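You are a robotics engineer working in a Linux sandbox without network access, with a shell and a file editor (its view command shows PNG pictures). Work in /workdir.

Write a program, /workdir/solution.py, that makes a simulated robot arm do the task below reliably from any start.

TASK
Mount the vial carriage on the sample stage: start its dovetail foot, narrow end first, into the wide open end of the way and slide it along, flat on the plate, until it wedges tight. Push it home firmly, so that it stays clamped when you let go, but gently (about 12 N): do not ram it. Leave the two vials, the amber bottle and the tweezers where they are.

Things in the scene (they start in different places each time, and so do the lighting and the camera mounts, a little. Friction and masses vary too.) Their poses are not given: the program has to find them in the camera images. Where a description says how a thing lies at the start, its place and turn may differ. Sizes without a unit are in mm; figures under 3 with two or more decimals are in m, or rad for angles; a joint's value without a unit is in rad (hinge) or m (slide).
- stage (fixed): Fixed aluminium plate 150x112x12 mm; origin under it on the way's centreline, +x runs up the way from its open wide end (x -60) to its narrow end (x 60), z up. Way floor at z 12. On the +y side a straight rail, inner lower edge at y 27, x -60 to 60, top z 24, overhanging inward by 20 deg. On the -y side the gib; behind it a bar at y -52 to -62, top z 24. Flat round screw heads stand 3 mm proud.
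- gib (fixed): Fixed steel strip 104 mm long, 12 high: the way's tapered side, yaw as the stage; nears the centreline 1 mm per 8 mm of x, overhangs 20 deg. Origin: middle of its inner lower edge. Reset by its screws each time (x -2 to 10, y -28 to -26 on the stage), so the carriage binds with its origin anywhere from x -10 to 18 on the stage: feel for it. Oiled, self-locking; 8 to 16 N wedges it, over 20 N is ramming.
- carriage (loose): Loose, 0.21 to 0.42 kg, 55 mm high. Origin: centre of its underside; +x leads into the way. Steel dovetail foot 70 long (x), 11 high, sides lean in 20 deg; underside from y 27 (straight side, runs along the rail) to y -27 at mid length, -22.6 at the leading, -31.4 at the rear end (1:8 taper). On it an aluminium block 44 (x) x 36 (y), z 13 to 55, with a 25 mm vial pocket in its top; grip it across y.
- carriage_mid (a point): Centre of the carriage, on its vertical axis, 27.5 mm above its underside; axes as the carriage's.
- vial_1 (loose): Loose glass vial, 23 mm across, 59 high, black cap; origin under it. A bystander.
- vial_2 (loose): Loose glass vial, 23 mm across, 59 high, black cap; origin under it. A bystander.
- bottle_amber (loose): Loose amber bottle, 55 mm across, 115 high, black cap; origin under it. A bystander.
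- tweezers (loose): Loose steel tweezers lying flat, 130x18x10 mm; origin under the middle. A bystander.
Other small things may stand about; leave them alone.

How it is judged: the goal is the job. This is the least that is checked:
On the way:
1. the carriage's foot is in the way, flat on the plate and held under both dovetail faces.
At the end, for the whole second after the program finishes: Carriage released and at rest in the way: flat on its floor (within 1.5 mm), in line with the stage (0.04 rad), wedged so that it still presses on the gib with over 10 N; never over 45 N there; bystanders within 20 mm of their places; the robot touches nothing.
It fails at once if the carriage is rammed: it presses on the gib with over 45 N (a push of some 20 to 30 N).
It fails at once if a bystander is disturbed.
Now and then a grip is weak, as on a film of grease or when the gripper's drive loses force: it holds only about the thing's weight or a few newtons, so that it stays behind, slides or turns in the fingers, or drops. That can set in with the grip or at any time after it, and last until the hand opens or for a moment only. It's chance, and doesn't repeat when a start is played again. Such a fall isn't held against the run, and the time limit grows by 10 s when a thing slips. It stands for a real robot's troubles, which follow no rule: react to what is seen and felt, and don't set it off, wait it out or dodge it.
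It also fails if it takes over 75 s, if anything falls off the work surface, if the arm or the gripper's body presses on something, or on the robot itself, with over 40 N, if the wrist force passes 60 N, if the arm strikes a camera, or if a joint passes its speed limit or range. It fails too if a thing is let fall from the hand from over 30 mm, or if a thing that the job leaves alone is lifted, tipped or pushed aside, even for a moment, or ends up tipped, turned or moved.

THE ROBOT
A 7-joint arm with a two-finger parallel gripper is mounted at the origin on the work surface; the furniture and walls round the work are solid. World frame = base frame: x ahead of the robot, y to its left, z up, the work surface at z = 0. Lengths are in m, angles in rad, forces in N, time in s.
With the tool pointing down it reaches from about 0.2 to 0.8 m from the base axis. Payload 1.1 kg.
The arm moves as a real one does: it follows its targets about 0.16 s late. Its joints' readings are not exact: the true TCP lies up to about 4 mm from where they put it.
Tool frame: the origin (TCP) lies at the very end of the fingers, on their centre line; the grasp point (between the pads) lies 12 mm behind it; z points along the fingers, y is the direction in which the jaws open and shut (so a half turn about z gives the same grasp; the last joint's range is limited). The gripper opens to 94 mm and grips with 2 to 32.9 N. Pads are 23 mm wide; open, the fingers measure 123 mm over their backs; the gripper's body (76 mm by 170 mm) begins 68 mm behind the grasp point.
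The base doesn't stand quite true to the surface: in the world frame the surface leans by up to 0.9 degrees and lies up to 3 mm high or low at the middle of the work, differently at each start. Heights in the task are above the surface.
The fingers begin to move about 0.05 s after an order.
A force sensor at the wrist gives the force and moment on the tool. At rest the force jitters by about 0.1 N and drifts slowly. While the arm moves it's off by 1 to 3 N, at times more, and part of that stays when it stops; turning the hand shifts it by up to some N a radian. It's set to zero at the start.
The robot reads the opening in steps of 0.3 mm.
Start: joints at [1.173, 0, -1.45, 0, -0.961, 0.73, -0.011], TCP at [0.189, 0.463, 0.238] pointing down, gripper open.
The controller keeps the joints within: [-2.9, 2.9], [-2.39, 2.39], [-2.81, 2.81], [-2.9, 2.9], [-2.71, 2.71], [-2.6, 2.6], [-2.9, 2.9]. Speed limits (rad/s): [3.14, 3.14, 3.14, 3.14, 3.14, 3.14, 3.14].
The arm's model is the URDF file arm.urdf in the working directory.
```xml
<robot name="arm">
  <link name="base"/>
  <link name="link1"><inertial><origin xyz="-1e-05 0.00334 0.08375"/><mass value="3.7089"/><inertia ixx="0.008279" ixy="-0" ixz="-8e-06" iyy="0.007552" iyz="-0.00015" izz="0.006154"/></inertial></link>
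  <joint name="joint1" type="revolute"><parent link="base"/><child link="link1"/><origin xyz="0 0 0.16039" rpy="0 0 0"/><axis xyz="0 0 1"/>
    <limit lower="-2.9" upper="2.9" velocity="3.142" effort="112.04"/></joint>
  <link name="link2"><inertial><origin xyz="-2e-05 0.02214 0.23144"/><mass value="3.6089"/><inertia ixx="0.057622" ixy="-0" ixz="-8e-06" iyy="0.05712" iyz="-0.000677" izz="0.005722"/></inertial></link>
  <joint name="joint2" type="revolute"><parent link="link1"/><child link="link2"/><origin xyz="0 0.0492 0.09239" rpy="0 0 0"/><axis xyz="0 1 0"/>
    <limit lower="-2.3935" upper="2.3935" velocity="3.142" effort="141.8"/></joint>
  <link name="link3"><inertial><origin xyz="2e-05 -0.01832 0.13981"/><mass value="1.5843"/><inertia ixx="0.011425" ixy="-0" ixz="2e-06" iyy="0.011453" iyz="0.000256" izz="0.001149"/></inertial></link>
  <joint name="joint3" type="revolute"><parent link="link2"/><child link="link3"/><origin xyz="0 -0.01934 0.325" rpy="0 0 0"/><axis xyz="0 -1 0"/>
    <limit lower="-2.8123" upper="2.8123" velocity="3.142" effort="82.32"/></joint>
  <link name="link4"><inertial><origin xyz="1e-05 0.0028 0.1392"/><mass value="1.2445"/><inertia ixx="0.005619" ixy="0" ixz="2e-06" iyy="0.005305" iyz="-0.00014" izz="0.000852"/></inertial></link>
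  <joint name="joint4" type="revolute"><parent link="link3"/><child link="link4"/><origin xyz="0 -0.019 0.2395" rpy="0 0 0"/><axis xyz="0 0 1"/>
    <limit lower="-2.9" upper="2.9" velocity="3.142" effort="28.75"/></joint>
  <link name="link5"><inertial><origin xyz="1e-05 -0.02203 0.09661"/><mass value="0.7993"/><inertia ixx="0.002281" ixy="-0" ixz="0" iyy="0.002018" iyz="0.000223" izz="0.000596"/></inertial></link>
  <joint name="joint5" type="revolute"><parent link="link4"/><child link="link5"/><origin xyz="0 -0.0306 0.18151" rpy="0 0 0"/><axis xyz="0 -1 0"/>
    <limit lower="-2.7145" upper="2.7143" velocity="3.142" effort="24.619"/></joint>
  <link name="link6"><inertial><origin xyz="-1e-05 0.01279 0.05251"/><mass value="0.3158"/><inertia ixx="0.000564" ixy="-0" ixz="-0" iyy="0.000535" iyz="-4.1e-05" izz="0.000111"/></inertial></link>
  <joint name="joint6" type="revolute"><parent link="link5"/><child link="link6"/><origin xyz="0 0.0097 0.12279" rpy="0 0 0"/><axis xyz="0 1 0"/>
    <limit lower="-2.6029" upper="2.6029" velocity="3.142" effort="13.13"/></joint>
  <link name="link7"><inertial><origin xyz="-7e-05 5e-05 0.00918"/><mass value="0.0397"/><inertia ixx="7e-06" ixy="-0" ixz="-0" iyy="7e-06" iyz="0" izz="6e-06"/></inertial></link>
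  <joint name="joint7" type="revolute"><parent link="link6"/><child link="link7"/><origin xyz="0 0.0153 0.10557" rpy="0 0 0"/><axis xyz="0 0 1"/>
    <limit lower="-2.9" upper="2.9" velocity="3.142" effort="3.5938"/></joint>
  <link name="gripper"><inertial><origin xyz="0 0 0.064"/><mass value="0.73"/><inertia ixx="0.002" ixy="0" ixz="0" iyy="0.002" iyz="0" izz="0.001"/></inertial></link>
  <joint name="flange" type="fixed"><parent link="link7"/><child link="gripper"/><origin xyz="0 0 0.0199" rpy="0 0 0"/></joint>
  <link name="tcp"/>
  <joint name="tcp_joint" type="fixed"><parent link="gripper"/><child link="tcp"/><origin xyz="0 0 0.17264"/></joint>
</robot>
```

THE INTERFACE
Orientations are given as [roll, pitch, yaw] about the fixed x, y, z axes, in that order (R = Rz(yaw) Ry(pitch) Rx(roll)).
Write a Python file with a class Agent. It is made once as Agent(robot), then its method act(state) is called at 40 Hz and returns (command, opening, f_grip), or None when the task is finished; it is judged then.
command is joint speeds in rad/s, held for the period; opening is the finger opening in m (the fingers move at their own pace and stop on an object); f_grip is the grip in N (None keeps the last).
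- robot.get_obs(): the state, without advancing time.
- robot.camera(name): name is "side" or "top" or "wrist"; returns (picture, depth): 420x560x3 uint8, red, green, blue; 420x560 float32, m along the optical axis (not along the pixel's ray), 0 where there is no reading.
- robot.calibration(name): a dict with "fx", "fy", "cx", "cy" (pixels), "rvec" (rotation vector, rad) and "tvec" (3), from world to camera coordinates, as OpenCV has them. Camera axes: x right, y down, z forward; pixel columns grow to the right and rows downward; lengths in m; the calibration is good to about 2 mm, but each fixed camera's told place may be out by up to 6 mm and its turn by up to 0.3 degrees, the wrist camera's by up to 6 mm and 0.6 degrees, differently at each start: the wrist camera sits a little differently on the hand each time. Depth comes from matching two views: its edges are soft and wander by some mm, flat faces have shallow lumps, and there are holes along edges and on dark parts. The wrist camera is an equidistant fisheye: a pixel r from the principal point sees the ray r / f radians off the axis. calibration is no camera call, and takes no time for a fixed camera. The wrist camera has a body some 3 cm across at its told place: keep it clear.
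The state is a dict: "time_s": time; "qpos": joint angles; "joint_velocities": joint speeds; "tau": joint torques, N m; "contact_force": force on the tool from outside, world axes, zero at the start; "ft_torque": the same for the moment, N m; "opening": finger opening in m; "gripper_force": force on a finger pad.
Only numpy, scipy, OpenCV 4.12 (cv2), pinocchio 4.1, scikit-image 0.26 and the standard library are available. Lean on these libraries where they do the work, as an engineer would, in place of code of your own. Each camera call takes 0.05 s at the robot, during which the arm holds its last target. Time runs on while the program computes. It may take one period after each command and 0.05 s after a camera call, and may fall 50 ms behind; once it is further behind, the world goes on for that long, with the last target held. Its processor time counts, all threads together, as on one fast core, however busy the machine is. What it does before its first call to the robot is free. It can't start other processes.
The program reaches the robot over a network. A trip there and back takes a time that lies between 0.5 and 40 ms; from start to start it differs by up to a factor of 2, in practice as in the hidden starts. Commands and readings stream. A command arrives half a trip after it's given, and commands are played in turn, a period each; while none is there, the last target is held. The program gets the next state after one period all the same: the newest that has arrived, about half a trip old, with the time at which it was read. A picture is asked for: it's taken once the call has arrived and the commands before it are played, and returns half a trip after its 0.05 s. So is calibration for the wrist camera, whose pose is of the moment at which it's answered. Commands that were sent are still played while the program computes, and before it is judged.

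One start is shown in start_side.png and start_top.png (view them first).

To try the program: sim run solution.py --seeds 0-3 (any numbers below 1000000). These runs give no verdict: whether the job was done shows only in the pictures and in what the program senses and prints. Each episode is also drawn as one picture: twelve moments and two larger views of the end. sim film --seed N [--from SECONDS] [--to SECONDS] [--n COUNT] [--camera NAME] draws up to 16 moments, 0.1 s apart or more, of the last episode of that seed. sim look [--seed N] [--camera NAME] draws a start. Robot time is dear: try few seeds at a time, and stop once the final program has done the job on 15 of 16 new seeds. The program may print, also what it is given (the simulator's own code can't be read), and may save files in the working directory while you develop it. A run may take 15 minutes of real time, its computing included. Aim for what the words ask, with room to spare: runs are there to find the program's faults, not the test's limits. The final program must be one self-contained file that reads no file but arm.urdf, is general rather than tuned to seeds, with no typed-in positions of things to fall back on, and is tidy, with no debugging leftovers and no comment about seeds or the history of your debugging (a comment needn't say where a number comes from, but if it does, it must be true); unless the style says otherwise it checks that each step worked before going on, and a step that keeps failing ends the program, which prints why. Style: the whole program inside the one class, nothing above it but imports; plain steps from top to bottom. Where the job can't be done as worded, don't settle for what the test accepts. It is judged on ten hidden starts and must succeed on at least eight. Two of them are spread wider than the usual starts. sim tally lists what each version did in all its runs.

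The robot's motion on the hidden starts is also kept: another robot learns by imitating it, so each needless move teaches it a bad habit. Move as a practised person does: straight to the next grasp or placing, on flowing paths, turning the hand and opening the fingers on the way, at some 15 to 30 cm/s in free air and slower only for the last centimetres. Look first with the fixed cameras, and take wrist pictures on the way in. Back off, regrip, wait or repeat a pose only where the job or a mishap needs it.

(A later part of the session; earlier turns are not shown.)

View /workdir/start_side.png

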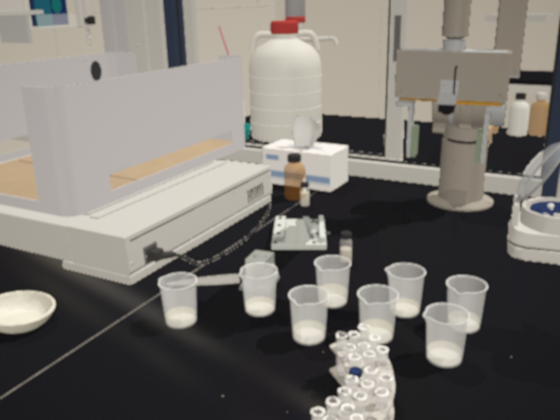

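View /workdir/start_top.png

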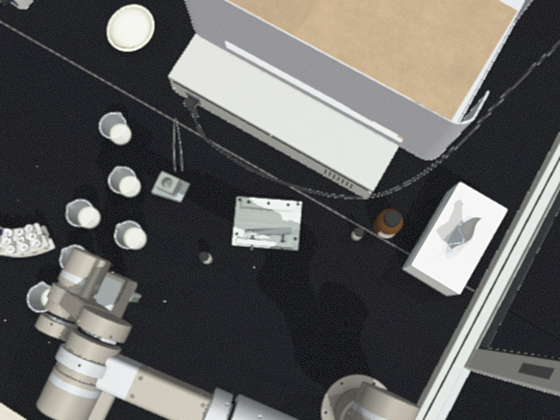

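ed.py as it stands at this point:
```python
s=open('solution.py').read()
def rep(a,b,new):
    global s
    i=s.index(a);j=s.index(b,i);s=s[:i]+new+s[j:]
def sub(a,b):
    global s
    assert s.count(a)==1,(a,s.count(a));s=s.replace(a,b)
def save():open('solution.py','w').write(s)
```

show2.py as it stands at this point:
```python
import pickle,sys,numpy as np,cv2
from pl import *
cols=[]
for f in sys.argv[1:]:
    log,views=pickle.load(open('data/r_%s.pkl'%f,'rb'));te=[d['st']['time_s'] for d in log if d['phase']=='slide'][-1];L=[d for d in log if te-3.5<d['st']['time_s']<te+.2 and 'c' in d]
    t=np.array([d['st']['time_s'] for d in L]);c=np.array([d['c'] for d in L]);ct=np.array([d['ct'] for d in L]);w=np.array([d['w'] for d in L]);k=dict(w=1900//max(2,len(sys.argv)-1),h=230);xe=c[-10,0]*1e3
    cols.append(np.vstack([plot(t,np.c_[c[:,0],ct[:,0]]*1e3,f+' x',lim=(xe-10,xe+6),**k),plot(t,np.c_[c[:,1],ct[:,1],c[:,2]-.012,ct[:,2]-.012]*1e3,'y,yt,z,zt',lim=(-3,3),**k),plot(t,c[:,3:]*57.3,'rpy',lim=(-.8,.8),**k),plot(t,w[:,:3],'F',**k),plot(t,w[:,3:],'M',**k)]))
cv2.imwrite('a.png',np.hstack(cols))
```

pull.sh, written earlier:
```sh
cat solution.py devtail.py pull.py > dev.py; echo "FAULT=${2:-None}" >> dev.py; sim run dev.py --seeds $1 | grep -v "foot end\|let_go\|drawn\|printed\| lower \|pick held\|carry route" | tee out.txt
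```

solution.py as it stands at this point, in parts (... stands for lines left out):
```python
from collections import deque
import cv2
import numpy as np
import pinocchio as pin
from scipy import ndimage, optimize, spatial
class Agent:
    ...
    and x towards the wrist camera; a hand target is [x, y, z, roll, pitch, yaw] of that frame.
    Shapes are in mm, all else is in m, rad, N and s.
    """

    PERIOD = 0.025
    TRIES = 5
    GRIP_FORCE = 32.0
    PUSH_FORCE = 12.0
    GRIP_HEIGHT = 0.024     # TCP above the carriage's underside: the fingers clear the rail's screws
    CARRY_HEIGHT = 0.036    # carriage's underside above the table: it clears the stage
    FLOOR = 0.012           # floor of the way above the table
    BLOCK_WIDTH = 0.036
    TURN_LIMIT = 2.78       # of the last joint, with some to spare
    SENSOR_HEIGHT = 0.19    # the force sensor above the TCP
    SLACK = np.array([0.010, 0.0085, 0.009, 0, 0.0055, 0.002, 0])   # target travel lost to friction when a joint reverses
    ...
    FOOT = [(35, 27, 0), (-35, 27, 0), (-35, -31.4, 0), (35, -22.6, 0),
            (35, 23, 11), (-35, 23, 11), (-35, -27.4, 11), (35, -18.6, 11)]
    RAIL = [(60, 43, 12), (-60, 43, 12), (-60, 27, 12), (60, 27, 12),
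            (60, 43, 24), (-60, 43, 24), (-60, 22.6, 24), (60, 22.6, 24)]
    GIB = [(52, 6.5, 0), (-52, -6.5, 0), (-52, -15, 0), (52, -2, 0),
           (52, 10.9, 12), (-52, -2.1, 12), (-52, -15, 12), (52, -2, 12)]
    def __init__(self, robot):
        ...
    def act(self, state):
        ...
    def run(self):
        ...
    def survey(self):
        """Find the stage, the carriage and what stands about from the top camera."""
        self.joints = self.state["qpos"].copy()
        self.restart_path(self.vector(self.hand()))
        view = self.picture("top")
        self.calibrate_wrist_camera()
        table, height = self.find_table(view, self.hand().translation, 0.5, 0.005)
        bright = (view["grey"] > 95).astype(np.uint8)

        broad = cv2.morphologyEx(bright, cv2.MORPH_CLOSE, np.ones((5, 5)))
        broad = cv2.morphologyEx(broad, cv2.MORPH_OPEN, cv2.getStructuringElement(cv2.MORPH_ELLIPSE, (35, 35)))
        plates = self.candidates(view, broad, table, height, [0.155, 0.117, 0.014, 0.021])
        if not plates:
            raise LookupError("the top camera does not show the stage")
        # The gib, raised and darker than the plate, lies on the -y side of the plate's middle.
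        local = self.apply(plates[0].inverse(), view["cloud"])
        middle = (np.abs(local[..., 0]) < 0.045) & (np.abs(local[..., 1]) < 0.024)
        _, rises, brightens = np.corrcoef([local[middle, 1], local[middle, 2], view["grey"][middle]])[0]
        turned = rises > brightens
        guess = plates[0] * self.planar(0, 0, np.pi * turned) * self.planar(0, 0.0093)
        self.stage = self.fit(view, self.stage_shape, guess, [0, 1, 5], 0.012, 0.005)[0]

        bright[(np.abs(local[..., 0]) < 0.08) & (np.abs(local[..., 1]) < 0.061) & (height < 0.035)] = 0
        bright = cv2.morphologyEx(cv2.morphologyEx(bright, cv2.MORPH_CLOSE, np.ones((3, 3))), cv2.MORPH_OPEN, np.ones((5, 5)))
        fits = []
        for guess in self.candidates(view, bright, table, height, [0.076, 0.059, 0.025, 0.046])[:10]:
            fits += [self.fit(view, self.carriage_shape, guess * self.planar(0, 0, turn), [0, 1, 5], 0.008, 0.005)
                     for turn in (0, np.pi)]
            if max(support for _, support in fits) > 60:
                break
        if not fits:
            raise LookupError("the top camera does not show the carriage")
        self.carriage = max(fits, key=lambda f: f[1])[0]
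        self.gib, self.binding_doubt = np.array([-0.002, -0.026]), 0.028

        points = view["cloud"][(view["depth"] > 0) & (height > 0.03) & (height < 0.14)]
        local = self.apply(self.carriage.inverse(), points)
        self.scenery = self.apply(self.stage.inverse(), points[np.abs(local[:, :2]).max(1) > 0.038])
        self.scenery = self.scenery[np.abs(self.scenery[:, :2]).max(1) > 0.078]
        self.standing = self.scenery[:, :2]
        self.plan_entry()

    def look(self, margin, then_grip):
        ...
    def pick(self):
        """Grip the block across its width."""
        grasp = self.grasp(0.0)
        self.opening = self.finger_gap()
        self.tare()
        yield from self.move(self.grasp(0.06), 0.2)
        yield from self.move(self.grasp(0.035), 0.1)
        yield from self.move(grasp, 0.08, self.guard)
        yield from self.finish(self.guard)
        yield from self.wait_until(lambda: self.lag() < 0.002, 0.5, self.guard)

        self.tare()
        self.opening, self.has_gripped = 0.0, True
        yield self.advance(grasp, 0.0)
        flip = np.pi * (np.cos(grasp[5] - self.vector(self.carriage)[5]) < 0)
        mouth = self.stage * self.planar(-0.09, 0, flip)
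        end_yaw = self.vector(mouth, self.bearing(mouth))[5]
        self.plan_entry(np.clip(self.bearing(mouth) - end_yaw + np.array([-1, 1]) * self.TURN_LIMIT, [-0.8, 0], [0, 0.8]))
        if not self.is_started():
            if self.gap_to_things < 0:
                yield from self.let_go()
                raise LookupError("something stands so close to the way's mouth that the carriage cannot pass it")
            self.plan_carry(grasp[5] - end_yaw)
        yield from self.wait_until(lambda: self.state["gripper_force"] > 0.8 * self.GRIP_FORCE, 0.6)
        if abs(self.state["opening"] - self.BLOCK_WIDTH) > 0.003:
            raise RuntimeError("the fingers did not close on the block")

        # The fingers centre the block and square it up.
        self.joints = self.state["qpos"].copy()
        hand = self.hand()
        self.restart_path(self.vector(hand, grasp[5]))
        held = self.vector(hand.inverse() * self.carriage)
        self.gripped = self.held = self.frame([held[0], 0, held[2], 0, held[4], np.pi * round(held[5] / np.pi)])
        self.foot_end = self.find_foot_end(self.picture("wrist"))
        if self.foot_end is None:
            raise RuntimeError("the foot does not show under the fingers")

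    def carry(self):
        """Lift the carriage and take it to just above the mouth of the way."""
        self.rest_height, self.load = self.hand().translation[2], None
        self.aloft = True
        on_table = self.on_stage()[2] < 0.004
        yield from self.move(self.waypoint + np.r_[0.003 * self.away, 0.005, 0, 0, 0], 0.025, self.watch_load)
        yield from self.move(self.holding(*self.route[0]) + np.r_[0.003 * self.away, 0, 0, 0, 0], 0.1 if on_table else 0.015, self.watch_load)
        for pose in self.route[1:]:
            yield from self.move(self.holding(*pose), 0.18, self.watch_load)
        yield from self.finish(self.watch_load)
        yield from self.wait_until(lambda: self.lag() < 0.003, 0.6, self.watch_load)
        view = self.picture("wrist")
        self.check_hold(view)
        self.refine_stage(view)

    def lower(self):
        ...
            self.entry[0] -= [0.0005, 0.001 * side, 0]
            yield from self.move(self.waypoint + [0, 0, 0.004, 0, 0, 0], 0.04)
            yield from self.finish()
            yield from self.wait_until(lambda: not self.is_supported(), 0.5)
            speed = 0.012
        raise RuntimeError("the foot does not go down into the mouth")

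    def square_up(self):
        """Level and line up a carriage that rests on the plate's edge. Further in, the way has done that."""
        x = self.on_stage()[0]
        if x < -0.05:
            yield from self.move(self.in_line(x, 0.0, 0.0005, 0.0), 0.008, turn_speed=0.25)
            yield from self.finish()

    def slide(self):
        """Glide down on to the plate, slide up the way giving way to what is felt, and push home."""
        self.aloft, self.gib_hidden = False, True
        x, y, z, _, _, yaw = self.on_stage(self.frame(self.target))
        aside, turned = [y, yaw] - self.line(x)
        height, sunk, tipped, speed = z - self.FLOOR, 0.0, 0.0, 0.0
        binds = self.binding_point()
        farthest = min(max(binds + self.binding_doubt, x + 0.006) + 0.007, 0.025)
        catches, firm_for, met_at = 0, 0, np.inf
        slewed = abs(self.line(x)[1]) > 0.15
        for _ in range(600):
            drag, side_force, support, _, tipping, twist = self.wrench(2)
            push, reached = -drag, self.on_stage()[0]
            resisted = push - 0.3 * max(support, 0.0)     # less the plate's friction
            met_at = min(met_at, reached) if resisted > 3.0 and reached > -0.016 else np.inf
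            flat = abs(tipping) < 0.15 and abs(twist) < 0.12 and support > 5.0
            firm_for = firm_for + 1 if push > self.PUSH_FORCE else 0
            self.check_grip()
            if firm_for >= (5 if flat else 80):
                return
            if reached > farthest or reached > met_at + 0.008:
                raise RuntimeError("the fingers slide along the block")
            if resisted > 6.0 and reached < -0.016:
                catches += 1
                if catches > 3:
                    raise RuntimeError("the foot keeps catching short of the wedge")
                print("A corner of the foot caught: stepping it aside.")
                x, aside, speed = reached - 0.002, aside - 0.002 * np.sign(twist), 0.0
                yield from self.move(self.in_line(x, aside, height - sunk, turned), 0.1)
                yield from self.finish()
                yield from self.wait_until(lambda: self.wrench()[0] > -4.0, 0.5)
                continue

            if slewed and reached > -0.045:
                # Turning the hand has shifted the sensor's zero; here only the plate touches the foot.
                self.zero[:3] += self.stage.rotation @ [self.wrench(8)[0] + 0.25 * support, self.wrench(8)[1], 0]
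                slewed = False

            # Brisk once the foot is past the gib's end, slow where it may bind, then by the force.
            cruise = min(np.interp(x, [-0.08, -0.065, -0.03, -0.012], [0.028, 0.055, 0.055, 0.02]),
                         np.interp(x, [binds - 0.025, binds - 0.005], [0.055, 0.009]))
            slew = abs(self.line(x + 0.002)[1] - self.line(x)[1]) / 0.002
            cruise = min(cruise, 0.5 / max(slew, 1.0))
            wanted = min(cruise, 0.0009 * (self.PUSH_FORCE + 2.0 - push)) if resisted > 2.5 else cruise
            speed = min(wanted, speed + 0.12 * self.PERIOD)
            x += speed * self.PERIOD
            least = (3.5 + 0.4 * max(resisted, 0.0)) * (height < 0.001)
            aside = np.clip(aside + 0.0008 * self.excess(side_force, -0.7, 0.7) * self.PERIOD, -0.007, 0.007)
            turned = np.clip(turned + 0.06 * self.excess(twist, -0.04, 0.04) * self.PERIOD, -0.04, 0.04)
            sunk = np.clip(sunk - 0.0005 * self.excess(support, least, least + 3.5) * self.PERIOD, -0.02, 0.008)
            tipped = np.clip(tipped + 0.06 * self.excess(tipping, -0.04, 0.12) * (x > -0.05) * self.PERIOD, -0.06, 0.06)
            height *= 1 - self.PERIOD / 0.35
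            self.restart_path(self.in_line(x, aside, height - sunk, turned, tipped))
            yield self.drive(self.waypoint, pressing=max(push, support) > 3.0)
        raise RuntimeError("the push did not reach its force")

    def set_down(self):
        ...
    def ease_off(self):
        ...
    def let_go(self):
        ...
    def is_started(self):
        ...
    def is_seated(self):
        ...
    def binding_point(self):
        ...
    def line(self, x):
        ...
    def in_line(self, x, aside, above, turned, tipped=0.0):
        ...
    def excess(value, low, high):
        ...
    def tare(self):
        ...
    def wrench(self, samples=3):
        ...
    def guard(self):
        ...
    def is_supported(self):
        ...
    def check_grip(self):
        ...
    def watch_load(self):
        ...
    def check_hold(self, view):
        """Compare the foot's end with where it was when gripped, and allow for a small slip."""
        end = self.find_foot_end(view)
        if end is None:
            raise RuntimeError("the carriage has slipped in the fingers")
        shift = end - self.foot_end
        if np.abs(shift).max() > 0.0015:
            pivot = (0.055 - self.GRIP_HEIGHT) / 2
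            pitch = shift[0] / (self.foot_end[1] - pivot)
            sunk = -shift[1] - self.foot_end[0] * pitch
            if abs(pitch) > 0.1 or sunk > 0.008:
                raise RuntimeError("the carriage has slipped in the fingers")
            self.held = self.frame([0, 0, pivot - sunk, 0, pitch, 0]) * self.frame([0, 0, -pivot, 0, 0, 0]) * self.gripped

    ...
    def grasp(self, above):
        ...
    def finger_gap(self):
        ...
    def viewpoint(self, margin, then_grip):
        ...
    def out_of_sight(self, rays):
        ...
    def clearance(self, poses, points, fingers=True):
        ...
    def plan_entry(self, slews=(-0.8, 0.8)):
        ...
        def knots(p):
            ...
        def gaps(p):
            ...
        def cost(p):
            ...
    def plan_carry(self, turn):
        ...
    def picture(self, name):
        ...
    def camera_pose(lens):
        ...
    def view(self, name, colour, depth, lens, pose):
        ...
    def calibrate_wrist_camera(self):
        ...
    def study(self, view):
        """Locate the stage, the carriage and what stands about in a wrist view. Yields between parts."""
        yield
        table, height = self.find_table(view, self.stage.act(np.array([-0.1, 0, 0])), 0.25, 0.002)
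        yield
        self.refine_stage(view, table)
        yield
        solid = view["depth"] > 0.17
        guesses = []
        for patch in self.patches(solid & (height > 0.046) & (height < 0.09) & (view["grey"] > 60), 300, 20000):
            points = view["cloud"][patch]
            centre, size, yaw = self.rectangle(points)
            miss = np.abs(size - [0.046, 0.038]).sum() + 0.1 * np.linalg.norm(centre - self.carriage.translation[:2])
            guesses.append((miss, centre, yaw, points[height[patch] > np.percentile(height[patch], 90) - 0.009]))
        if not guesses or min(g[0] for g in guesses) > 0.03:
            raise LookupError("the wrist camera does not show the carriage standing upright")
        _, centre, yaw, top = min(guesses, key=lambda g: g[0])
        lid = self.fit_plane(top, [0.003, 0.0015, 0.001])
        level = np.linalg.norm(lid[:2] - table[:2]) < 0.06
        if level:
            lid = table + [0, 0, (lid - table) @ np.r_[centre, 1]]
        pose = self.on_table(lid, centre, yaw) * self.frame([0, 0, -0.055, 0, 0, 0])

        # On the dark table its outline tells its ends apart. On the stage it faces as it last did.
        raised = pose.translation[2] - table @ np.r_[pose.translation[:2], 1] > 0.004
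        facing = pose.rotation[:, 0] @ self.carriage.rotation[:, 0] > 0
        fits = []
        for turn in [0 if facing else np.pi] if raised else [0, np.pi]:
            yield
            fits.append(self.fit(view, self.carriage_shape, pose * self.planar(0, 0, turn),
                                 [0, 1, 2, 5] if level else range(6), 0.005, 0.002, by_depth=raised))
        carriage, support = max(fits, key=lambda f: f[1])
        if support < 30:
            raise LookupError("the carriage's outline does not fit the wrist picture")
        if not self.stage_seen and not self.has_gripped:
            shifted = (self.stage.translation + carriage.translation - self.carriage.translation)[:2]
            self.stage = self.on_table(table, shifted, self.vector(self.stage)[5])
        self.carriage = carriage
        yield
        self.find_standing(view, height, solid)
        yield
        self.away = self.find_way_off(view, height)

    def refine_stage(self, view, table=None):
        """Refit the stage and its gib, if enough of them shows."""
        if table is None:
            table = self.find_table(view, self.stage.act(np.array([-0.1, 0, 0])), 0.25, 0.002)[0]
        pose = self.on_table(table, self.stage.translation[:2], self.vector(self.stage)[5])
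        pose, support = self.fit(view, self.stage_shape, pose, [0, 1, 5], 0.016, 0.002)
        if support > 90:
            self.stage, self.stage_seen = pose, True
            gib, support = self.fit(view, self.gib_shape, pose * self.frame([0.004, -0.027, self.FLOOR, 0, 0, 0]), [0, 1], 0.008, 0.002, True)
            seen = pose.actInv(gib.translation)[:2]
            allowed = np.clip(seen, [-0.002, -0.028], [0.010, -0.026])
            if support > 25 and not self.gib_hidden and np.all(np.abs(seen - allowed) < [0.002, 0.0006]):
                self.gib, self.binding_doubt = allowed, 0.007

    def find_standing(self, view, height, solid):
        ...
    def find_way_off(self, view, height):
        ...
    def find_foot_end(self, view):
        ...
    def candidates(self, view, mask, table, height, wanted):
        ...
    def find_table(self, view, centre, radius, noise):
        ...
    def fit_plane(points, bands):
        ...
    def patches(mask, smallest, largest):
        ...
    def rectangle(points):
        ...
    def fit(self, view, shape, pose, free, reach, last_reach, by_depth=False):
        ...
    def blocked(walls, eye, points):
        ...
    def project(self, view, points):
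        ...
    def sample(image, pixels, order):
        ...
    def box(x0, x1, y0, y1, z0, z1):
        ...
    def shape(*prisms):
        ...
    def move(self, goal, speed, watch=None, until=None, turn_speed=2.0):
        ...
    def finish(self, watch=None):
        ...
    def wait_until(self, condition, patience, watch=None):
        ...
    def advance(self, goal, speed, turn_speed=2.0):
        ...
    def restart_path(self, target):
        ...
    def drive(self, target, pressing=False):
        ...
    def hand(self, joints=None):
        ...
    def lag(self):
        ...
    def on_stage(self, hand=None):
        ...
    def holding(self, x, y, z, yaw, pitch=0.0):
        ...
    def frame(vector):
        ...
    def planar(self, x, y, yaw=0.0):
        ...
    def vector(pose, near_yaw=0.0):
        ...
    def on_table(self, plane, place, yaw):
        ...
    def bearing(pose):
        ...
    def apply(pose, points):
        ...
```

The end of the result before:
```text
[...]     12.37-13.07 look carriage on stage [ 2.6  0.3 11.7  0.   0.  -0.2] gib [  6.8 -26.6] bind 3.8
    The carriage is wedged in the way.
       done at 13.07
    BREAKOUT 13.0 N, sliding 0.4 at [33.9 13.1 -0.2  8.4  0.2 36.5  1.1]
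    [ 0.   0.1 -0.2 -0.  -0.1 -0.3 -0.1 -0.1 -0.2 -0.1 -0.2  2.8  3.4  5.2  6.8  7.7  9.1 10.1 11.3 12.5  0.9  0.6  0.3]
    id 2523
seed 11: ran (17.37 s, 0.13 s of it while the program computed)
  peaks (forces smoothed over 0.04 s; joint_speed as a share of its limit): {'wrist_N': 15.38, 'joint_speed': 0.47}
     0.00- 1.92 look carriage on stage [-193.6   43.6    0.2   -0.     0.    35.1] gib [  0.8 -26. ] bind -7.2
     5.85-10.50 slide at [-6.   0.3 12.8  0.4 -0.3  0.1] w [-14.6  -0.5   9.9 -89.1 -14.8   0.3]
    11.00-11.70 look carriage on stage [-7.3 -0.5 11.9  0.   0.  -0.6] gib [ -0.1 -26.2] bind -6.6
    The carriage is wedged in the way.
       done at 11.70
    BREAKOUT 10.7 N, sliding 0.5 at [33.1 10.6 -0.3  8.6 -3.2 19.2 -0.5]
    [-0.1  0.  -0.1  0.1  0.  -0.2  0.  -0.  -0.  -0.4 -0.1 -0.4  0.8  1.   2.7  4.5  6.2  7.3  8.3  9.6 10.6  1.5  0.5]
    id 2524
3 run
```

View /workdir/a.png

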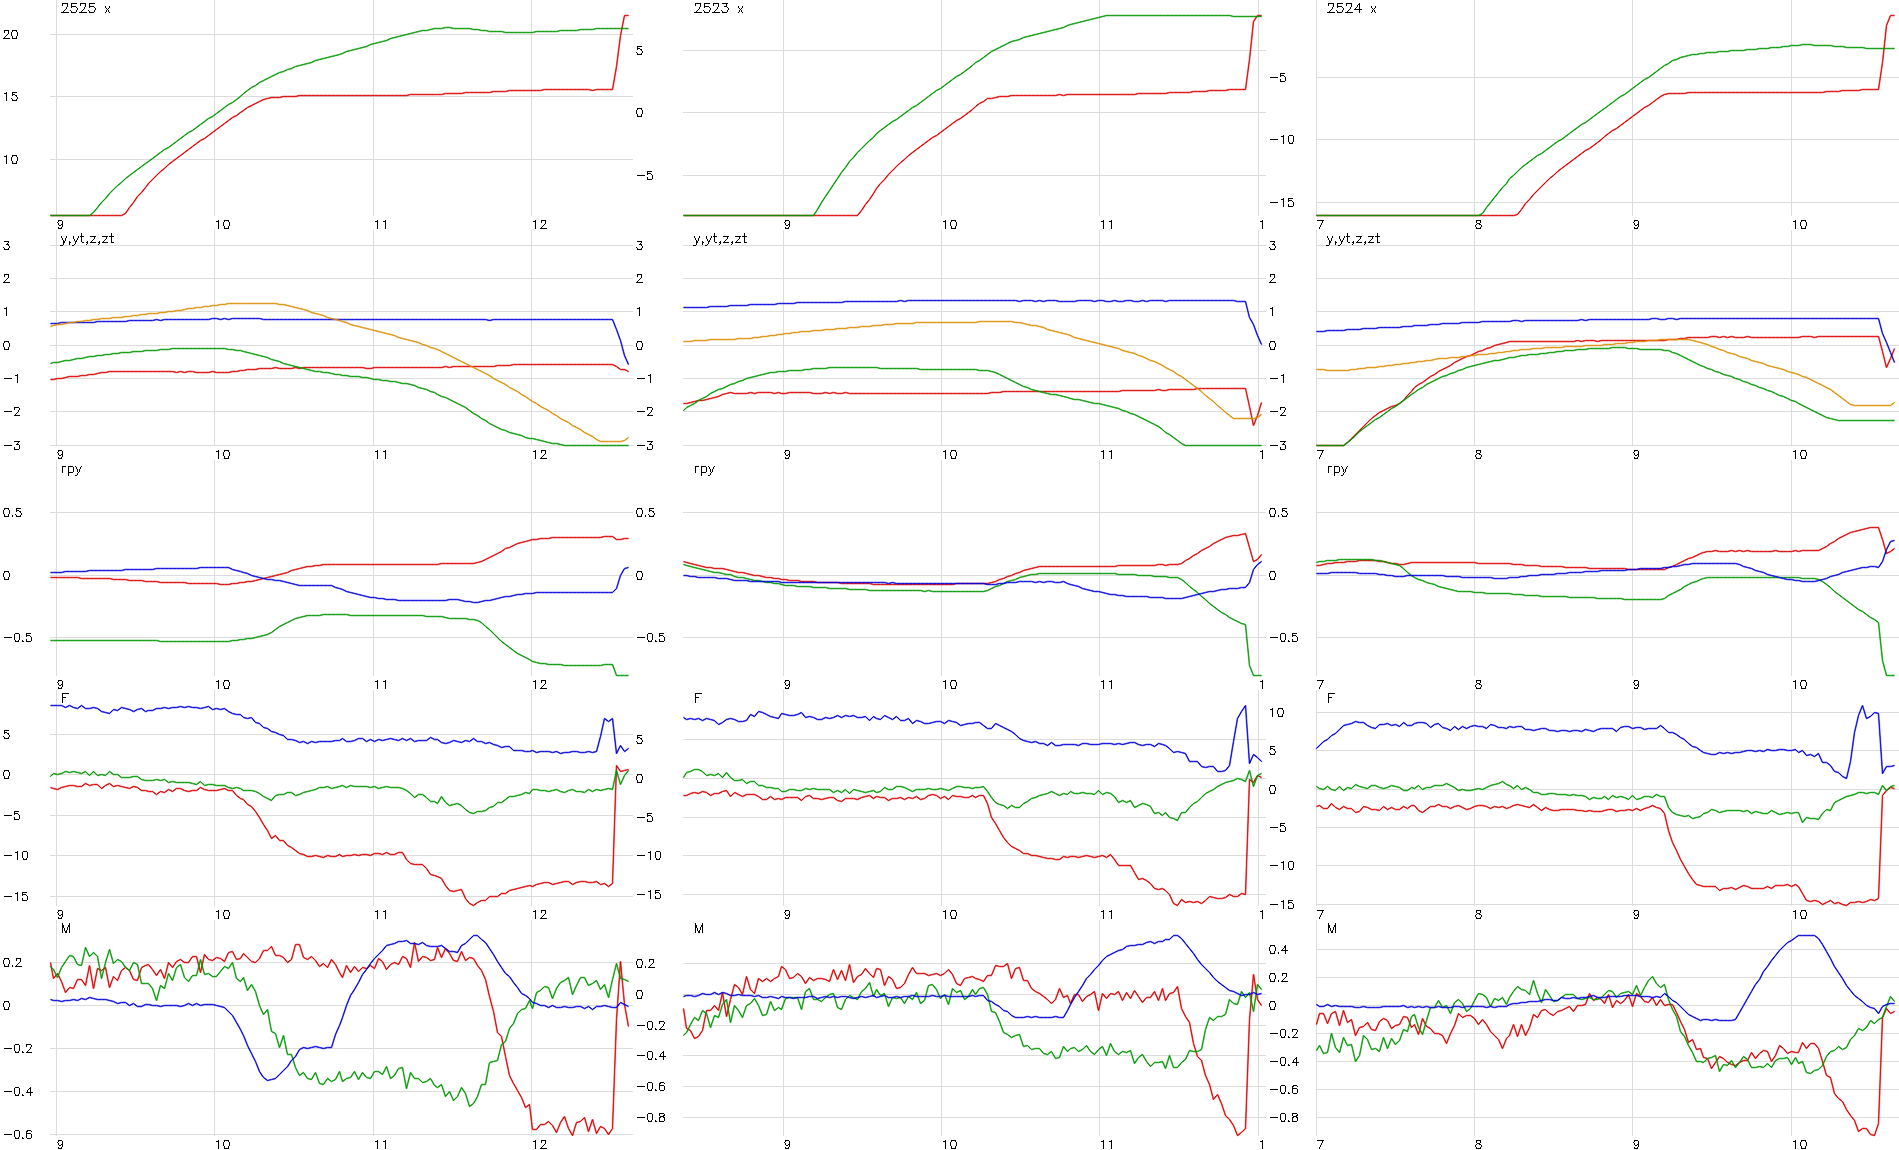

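```bash
cd /workdir; python - <<'E'
from ed import *
sub("flat = abs(tipping) < 0.15 and abs(twist) < 0.12 and support > 5.0\n            ","")
sub("if firm_for >= (5 if flat else 80):","if firm_for >= 5:")
rep("            least = (3.5","            height *=",'''            aside = np.clip(aside + 0.0008 * self.excess(side_force, -0.7, 0.7) * self.PERIOD, -0.007, 0.007)
            turned = np.clip(turned + 0.06 * self.excess(twist, -0.04, 0.04) * self.PERIOD, -0.04, 0.04)
            if resisted < 2.5:
                # The push tends to lift the heel, and a foot that binds tilted drops loose when let go.
                # So it is pressed down, towards the heel, before it binds.
                least = np.interp(x, [-0.07, -0.05], [3.5, 10.0]) * (height < 0.001)
                sunk = np.clip(sunk - 0.0004 * self.excess(support, least, least + 3.0) * self.PERIOD, -0.02, 0.006)
                tipped = np.clip(tipped + 0.05 * self.excess(tipping, 0.1, 0.25) * (x > -0.05) * self.PERIOD, -0.06, 0.06)
''')
sub('''        self.joints = self.state["qpos"].copy()
        hand = self.hand()
        self.restart_path(self.vector(hand, grasp[5]))
        held = self.vector(hand.inverse() * self.carriage)
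''','''        self.joints = self.state["qpos"].copy()
        hand = self.hand()
        self.restart_path(self.vector(hand, grasp[5]))
        view = self.picture("wrist")
        self.level_stage(view)
        held = self.vector(hand.inverse() * self.carriage)
''')
sub('self.find_foot_end(self.picture("wrist"))\n        if self.foot_end','self.find_foot_end(view)\n        if self.foot_end')
sub('''        self.check_hold(view)
        self.refine_stage(view)
''','''        self.check_hold(view)
        self.level_stage(view)
        self.refine_stage(view)
''')
sub('''        table, height = self.find_table(view, self.stage.act(np.array([-0.1, 0, 0])), 0.25, 0.002)
        yield
        self.refine_stage(view, table)
''','''        table, height = self.level_stage(view)
        yield
        self.refine_stage(view)
''')
rep("    def refine_stage","        if support > 90",'''    def level_stage(self, view):
        """Stand the stage and the carriage on the table as the wrist camera now sees it."""
        table, height = self.find_table(view, view["pose"].translation, 0.3, 0.002)
        stage = self.on_table(table, self.stage.translation[:2], self.vector(self.stage)[5])
        self.stage, self.carriage = stage, stage * self.stage.inverse() * self.carriage
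        return table, height

    def refine_stage(self, view):
        """Refit the stage and its gib, if enough of them shows."""
        pose, support = self.fit(view, self.stage_shape, self.stage, [0, 1, 5], 0.016, 0.002)
''')
sub("    PUSH_FORCE = 12.0\n","    PUSH_FORCE = 12.5\n")
save()
E
sh pull.sh 10,2,12; python show2.py $(grep " id " out.txt | awk '{print $2}')
```

View /workdir/a.png

```text
seed 10: ran (17.62 s, 0.17 s of it while the program computed)
  peaks (forces smoothed over 0.04 s; joint_speed as a share of its limit): {'wrist_N': 14.74, 'joint_speed': 0.51}
     0.00- 1.86 look carriage on stage [-146.1  -15.8   -0.2    0.     0.   -91.6] gib [  8.3 -27.7] bind 14.0
     6.36-11.28 slide at [15.3 -0.6 11.9  0.2 -0.1 -0.1] w [-13.2  -2.4   7.9 -54.5 -31.4 -20.6]
    11.78-12.49 look carriage on stage [13.7 -0.4 11.5  0.   0.   0.4] gib [  8.3 -27.7] bind 14.0
    The carriage is wedged in the way.
       done at 12.49
    BREAKOUT 8.3 N, sliding 1.0 at [33.4  8.6  0.2  2.5 -2.2 21.3  0. ]
    [-0.2 -0.  -0.2  0.1 -0.3  0.1 -0.2 -0.1  0.  -0.2  0.3  0.   3.6  7.  -1.2  0.9  1.2  1.2  1.1  1. ]
    id 2601
seed 2: ran (17.44 s, 0.28 s of it while the program computed)
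  peaks (forces smoothed over 0.04 s; joint_speed as a share of its limit): {'wrist_N': 14.41, 'joint_speed': 0.18}
     0.00- 1.76 look carriage on stage [-205.   122.1    0.1    0.     0.   -26.1] gib [  6.7 -26.8] bind 5.1
     6.72-10.97 slide at [ 1.5 -1.3 12.6  0.1 -0.  -0.1] w [-13.8  -2.3   6.4 -41.6 -39.5 -14.7]
    11.47-12.17 look carriage on stage [ 2.5  0.1 11.8  0.   0.  -0.8] gib [  6.7 -26.8] bind 5.1
    The carriage is wedged in the way.
       done at 12.17
    BREAKOUT 8.7 N, sliding 0.4 at [33.9  8.5 -0.1  5.3  9.4 12.4 -1.2]
    [-0.1 -0.2 -0.1 -0.4 -0.1  0.  -0.4 -0.2  0.1  0.1 -0.   2.7  3.8  5.4  6.6  7.8  9.   0.7  0.5  0.2  0.6  0.4]
    id 2603
seed 12: ran (17.28 s, 0.14 s of it while the program computed)
  peaks (forces smoothed over 0.04 s; joint_speed as a share of its limit): {'wrist_N': 13.88, 'joint_speed': 0.7}
     0.00- 1.95 look carriage on stage [-68.1 115.3   0.1  -0.   -0.   76.4] gib [ -2. -26.] bind -10.0
     5.97-10.40 slide at [ 6.5 -0.3 12.4  0.3  0.2 -0.1] w [-13.4  -2.4   4.9 -49.4 -55.9 -16.1]
    10.90-11.63 look carriage on stage [ 5.9 -0.2 11.7 -0.   0.   0.1] gib [  2.5 -27.8] bind 8.7
    The carriage is wedged in the way.
       done at 11.63
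    BREAKOUT 9.1 N, sliding 0.7 at [33.1  9.   0.4  6.9 -2.3 20.6 -0.1]
    [ 0.3 -0.1  0.2  0.1 -0.   0.  -0.  -0.2 -0.1  0.   0.   0.1  0.   0.5  1.6  3.3  5.3  6.9  7.9  9.   0.   0.8  0.5]
    id 2605
3 run
```

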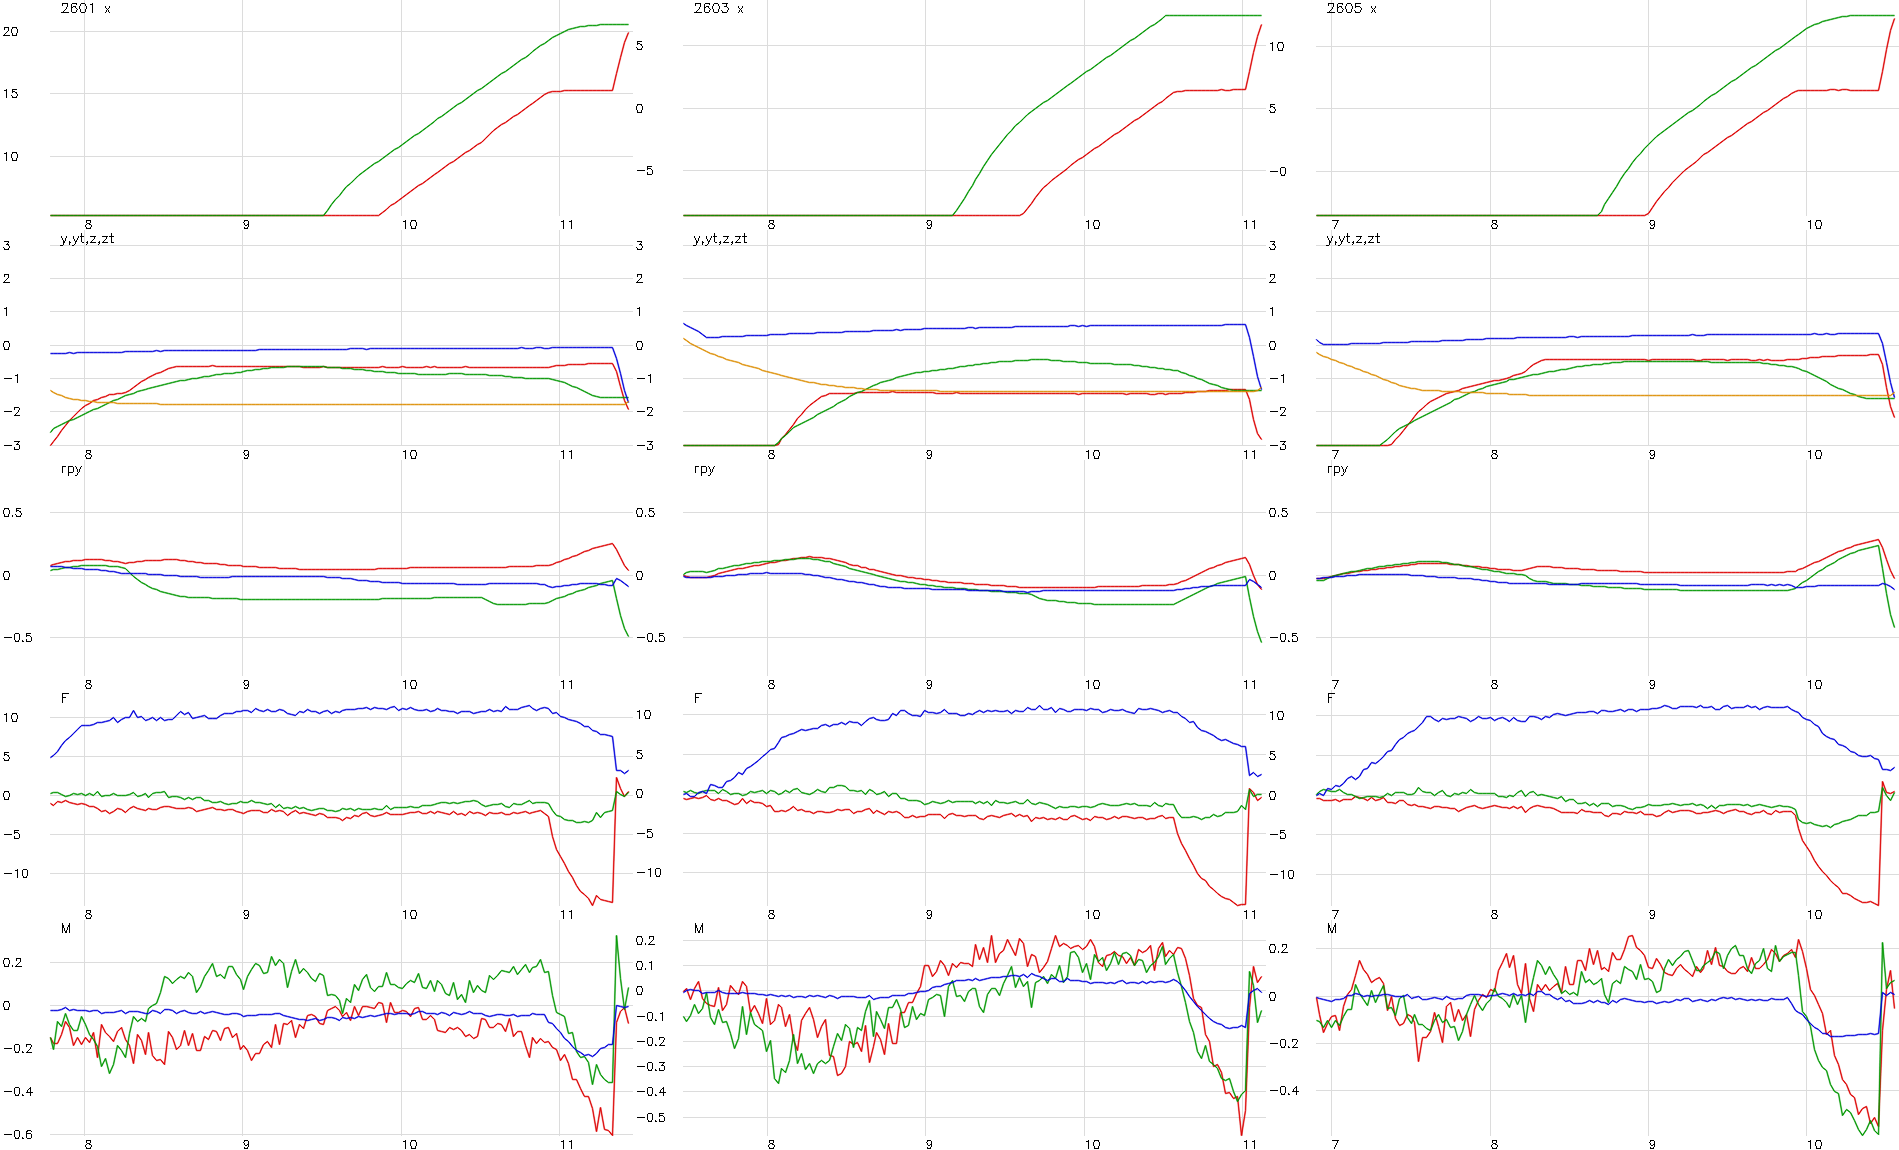

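```bash
cd /workdir; python - <<'E'
from ed import *
rep("    def square_up","    def slide",'''    def square_up(self):
        """Ready a regripped carriage for the slide: level it on the plate's edge, or press it down further in."""
        x = self.on_stage()[0]
        if x < -0.05:
            yield from self.move(self.in_line(x, 0.0, 0.0005, 0.0), 0.008, turn_speed=0.25)
        else:
            yield from self.move(self.waypoint - [0, 0, 0.004, 0, 0, 0], 0.004, until=self.is_supported)
        yield from self.finish()

''')
sub("height, sunk, tipped, speed = z - self.FLOOR, 0.0, 0.0, 0.0","height, sunk, tipped, speed = max(z - self.FLOOR, 0.0), max(self.FLOOR - z, 0.0), 0.0, 0.0")
sub("            firm_for = firm_for + 1 if push > self.PUSH_FORCE else 0\n","            lacking = self.PUSH_FORCE + np.clip(0.2 * (support - 8.0), 0.0, 2.5) - push\n            firm_for = firm_for + 1 if lacking < 0 else 0\n")
sub("0.0009 * (self.PUSH_FORCE + 2.0 - push)","0.0009 * (lacking + 2.0)")
save()
E
sh pull.sh 10 "('weak','lower',0,99)"; A=$(grep " id " out.txt | awk '{print $2}'); sh pull.sh 14 "('weak','slide',2,99)"; B=$(grep " id " out.txt | awk '{print $2}'); sh pull.sh 15 "('drop','lower',0.3,.3)"; python show2.py $A $B $(grep " id " out.txt | awk '{print $2}')
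```

View /workdir/a.png

```text
seed 10: ran (23.92 s, 0.13 s of it while the program computed)
  peaks (forces smoothed over 0.04 s; joint_speed as a share of its limit): {'wrist_N': 24.84, 'joint_speed': 0.51}
     0.00- 1.82 look carriage on stage [-146.1  -15.8   -0.2    0.     0.   -91.6] gib [  7.8 -28. ] bind 15.4
     6.33-11.65 slide at [25.1 -0.8  5.7 -0.1 -1.2  0.1] w [-3.5 -0.5  3.  -1.3 -4.7 -4.7]
    Mishap: the fingers slide along the block.
    11.65-11.65 set_down 
    12.18-13.11 look carriage on stage [13.2 -0.2 11.4  0.   0.  -0.4] gib [  7.8 -28. ] bind 15.4
    14.71-15.46 square_up 
    15.46-17.61 slide at [13.3 -0.2 11.4  0.2  0.3 -0.3] w [-17.5   1.    8.2 -53.6 -77.3  -5.6]
    18.11-18.82 look carriage on stage [13.3  0.1 11.6 -0.   0.   0.4] gib [  7.8 -28. ] bind 15.4
    The carriage is wedged in the way.
       done at 18.82
    BREAKOUT 5.5 N, sliding 0.6 at [33.2  5.6  0.4  1.5 -2.2 12.4  0.9]
    [ 0.   0.   0.   0.1 -0.   0.1  0.1  0.1  0.2  0.1 -0.1  0.   1.2  4.8  0.2  0.9  0.9  0.8  0.6  0.8]
    id 2683
1 run
seed 14: ran (22.72 s, 0.14 s of it while the program computed)
  peaks (forces smoothed over 0.04 s; joint_speed as a share of its limit): {'wrist_N': 26.15, 'joint_speed': 0.59}
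     0.00- 2.08 look carriage on stage [-139.3  111.9    0.    -0.    -0.   110.8] gib [ -2. -26.] bind -10.0
     6.53-11.56 slide at [18.  -0.4  6.8 -0.1 -1.5 -0. ] w [ -4.1  -0.2   2.7   9.9 -12.2  -0.9]
    Mishap: the fingers slide along the block.
    11.56-11.56 set_down 
    12.08-12.88 look carriage on stage [ 4.5 -0.  11.6 -0.  -0.   0.5] gib [  6.2 -27.2] bind 7.7
    14.26-14.93 square_up 
    14.93-16.11 slide at [ 4.7 -0.2 11.6  0.2  0.1  0.3] w [-18.   -1.1  17.5 -47.3 -68.8  10.1]
    16.61-17.32 look carriage on stage [ 4.  -0.4 11.7  0.   0.  -0.5] gib [  6.2 -27.2] bind 7.7
    The carriage is wedged in the way.
       done at 17.32
    BREAKOUT 8.8 N, sliding 0.5 at [34.   8.9 -1.8  4.7  9.4 18.6  1.7]
    [-0.4 -0.  -0.2 -0.2 -0.2  0.   0.1 -0.3 -0.   0.   1.2  4.6  7.9  8.6 -1.7  0.7  0.4  0.5  0.6  0.4  0.4]
    id 2709
1 run
seed 15: ran (21.57 s, 0.15 s of it while the program computed)
  peaks (forces smoothed over 0.04 s; joint_speed as a share of its limit): {'wrist_N': 33.07, 'joint_speed': 0.37}
     0.00- 2.03 look carriage on stage [-143.7   21.8    0.    -0.    -0.    40.4] gib [  5.  -27.8] bind 11.4
     5.87-15.09 slide at [22.8 -0.1 25.1  0.5  1.1  0.1] w [-13.    1.1   7.5 -20.1 -31.6  -1.2]
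    15.49-16.22 look carriage on stage [ 9.7 -0.4 12.   0.   0.  -1. ] gib [  4.9 -27.9] bind 12.0
    The carriage is wedged in the way.
       done at 16.22
    BREAKOUT 2.1 N, sliding 0.6 at [34.1  2.2  0.   0.4  7.8  1.4 -1.4]
    [ 0.2  0.   0.3  0.1  0.1  0.1 -0.4 -0.   0.  -0.   0.2  1.2  1.1  0.5  0.8  0.8  0.6  0.8  1.   0.8  0.6]
    id 2736
1 run
```

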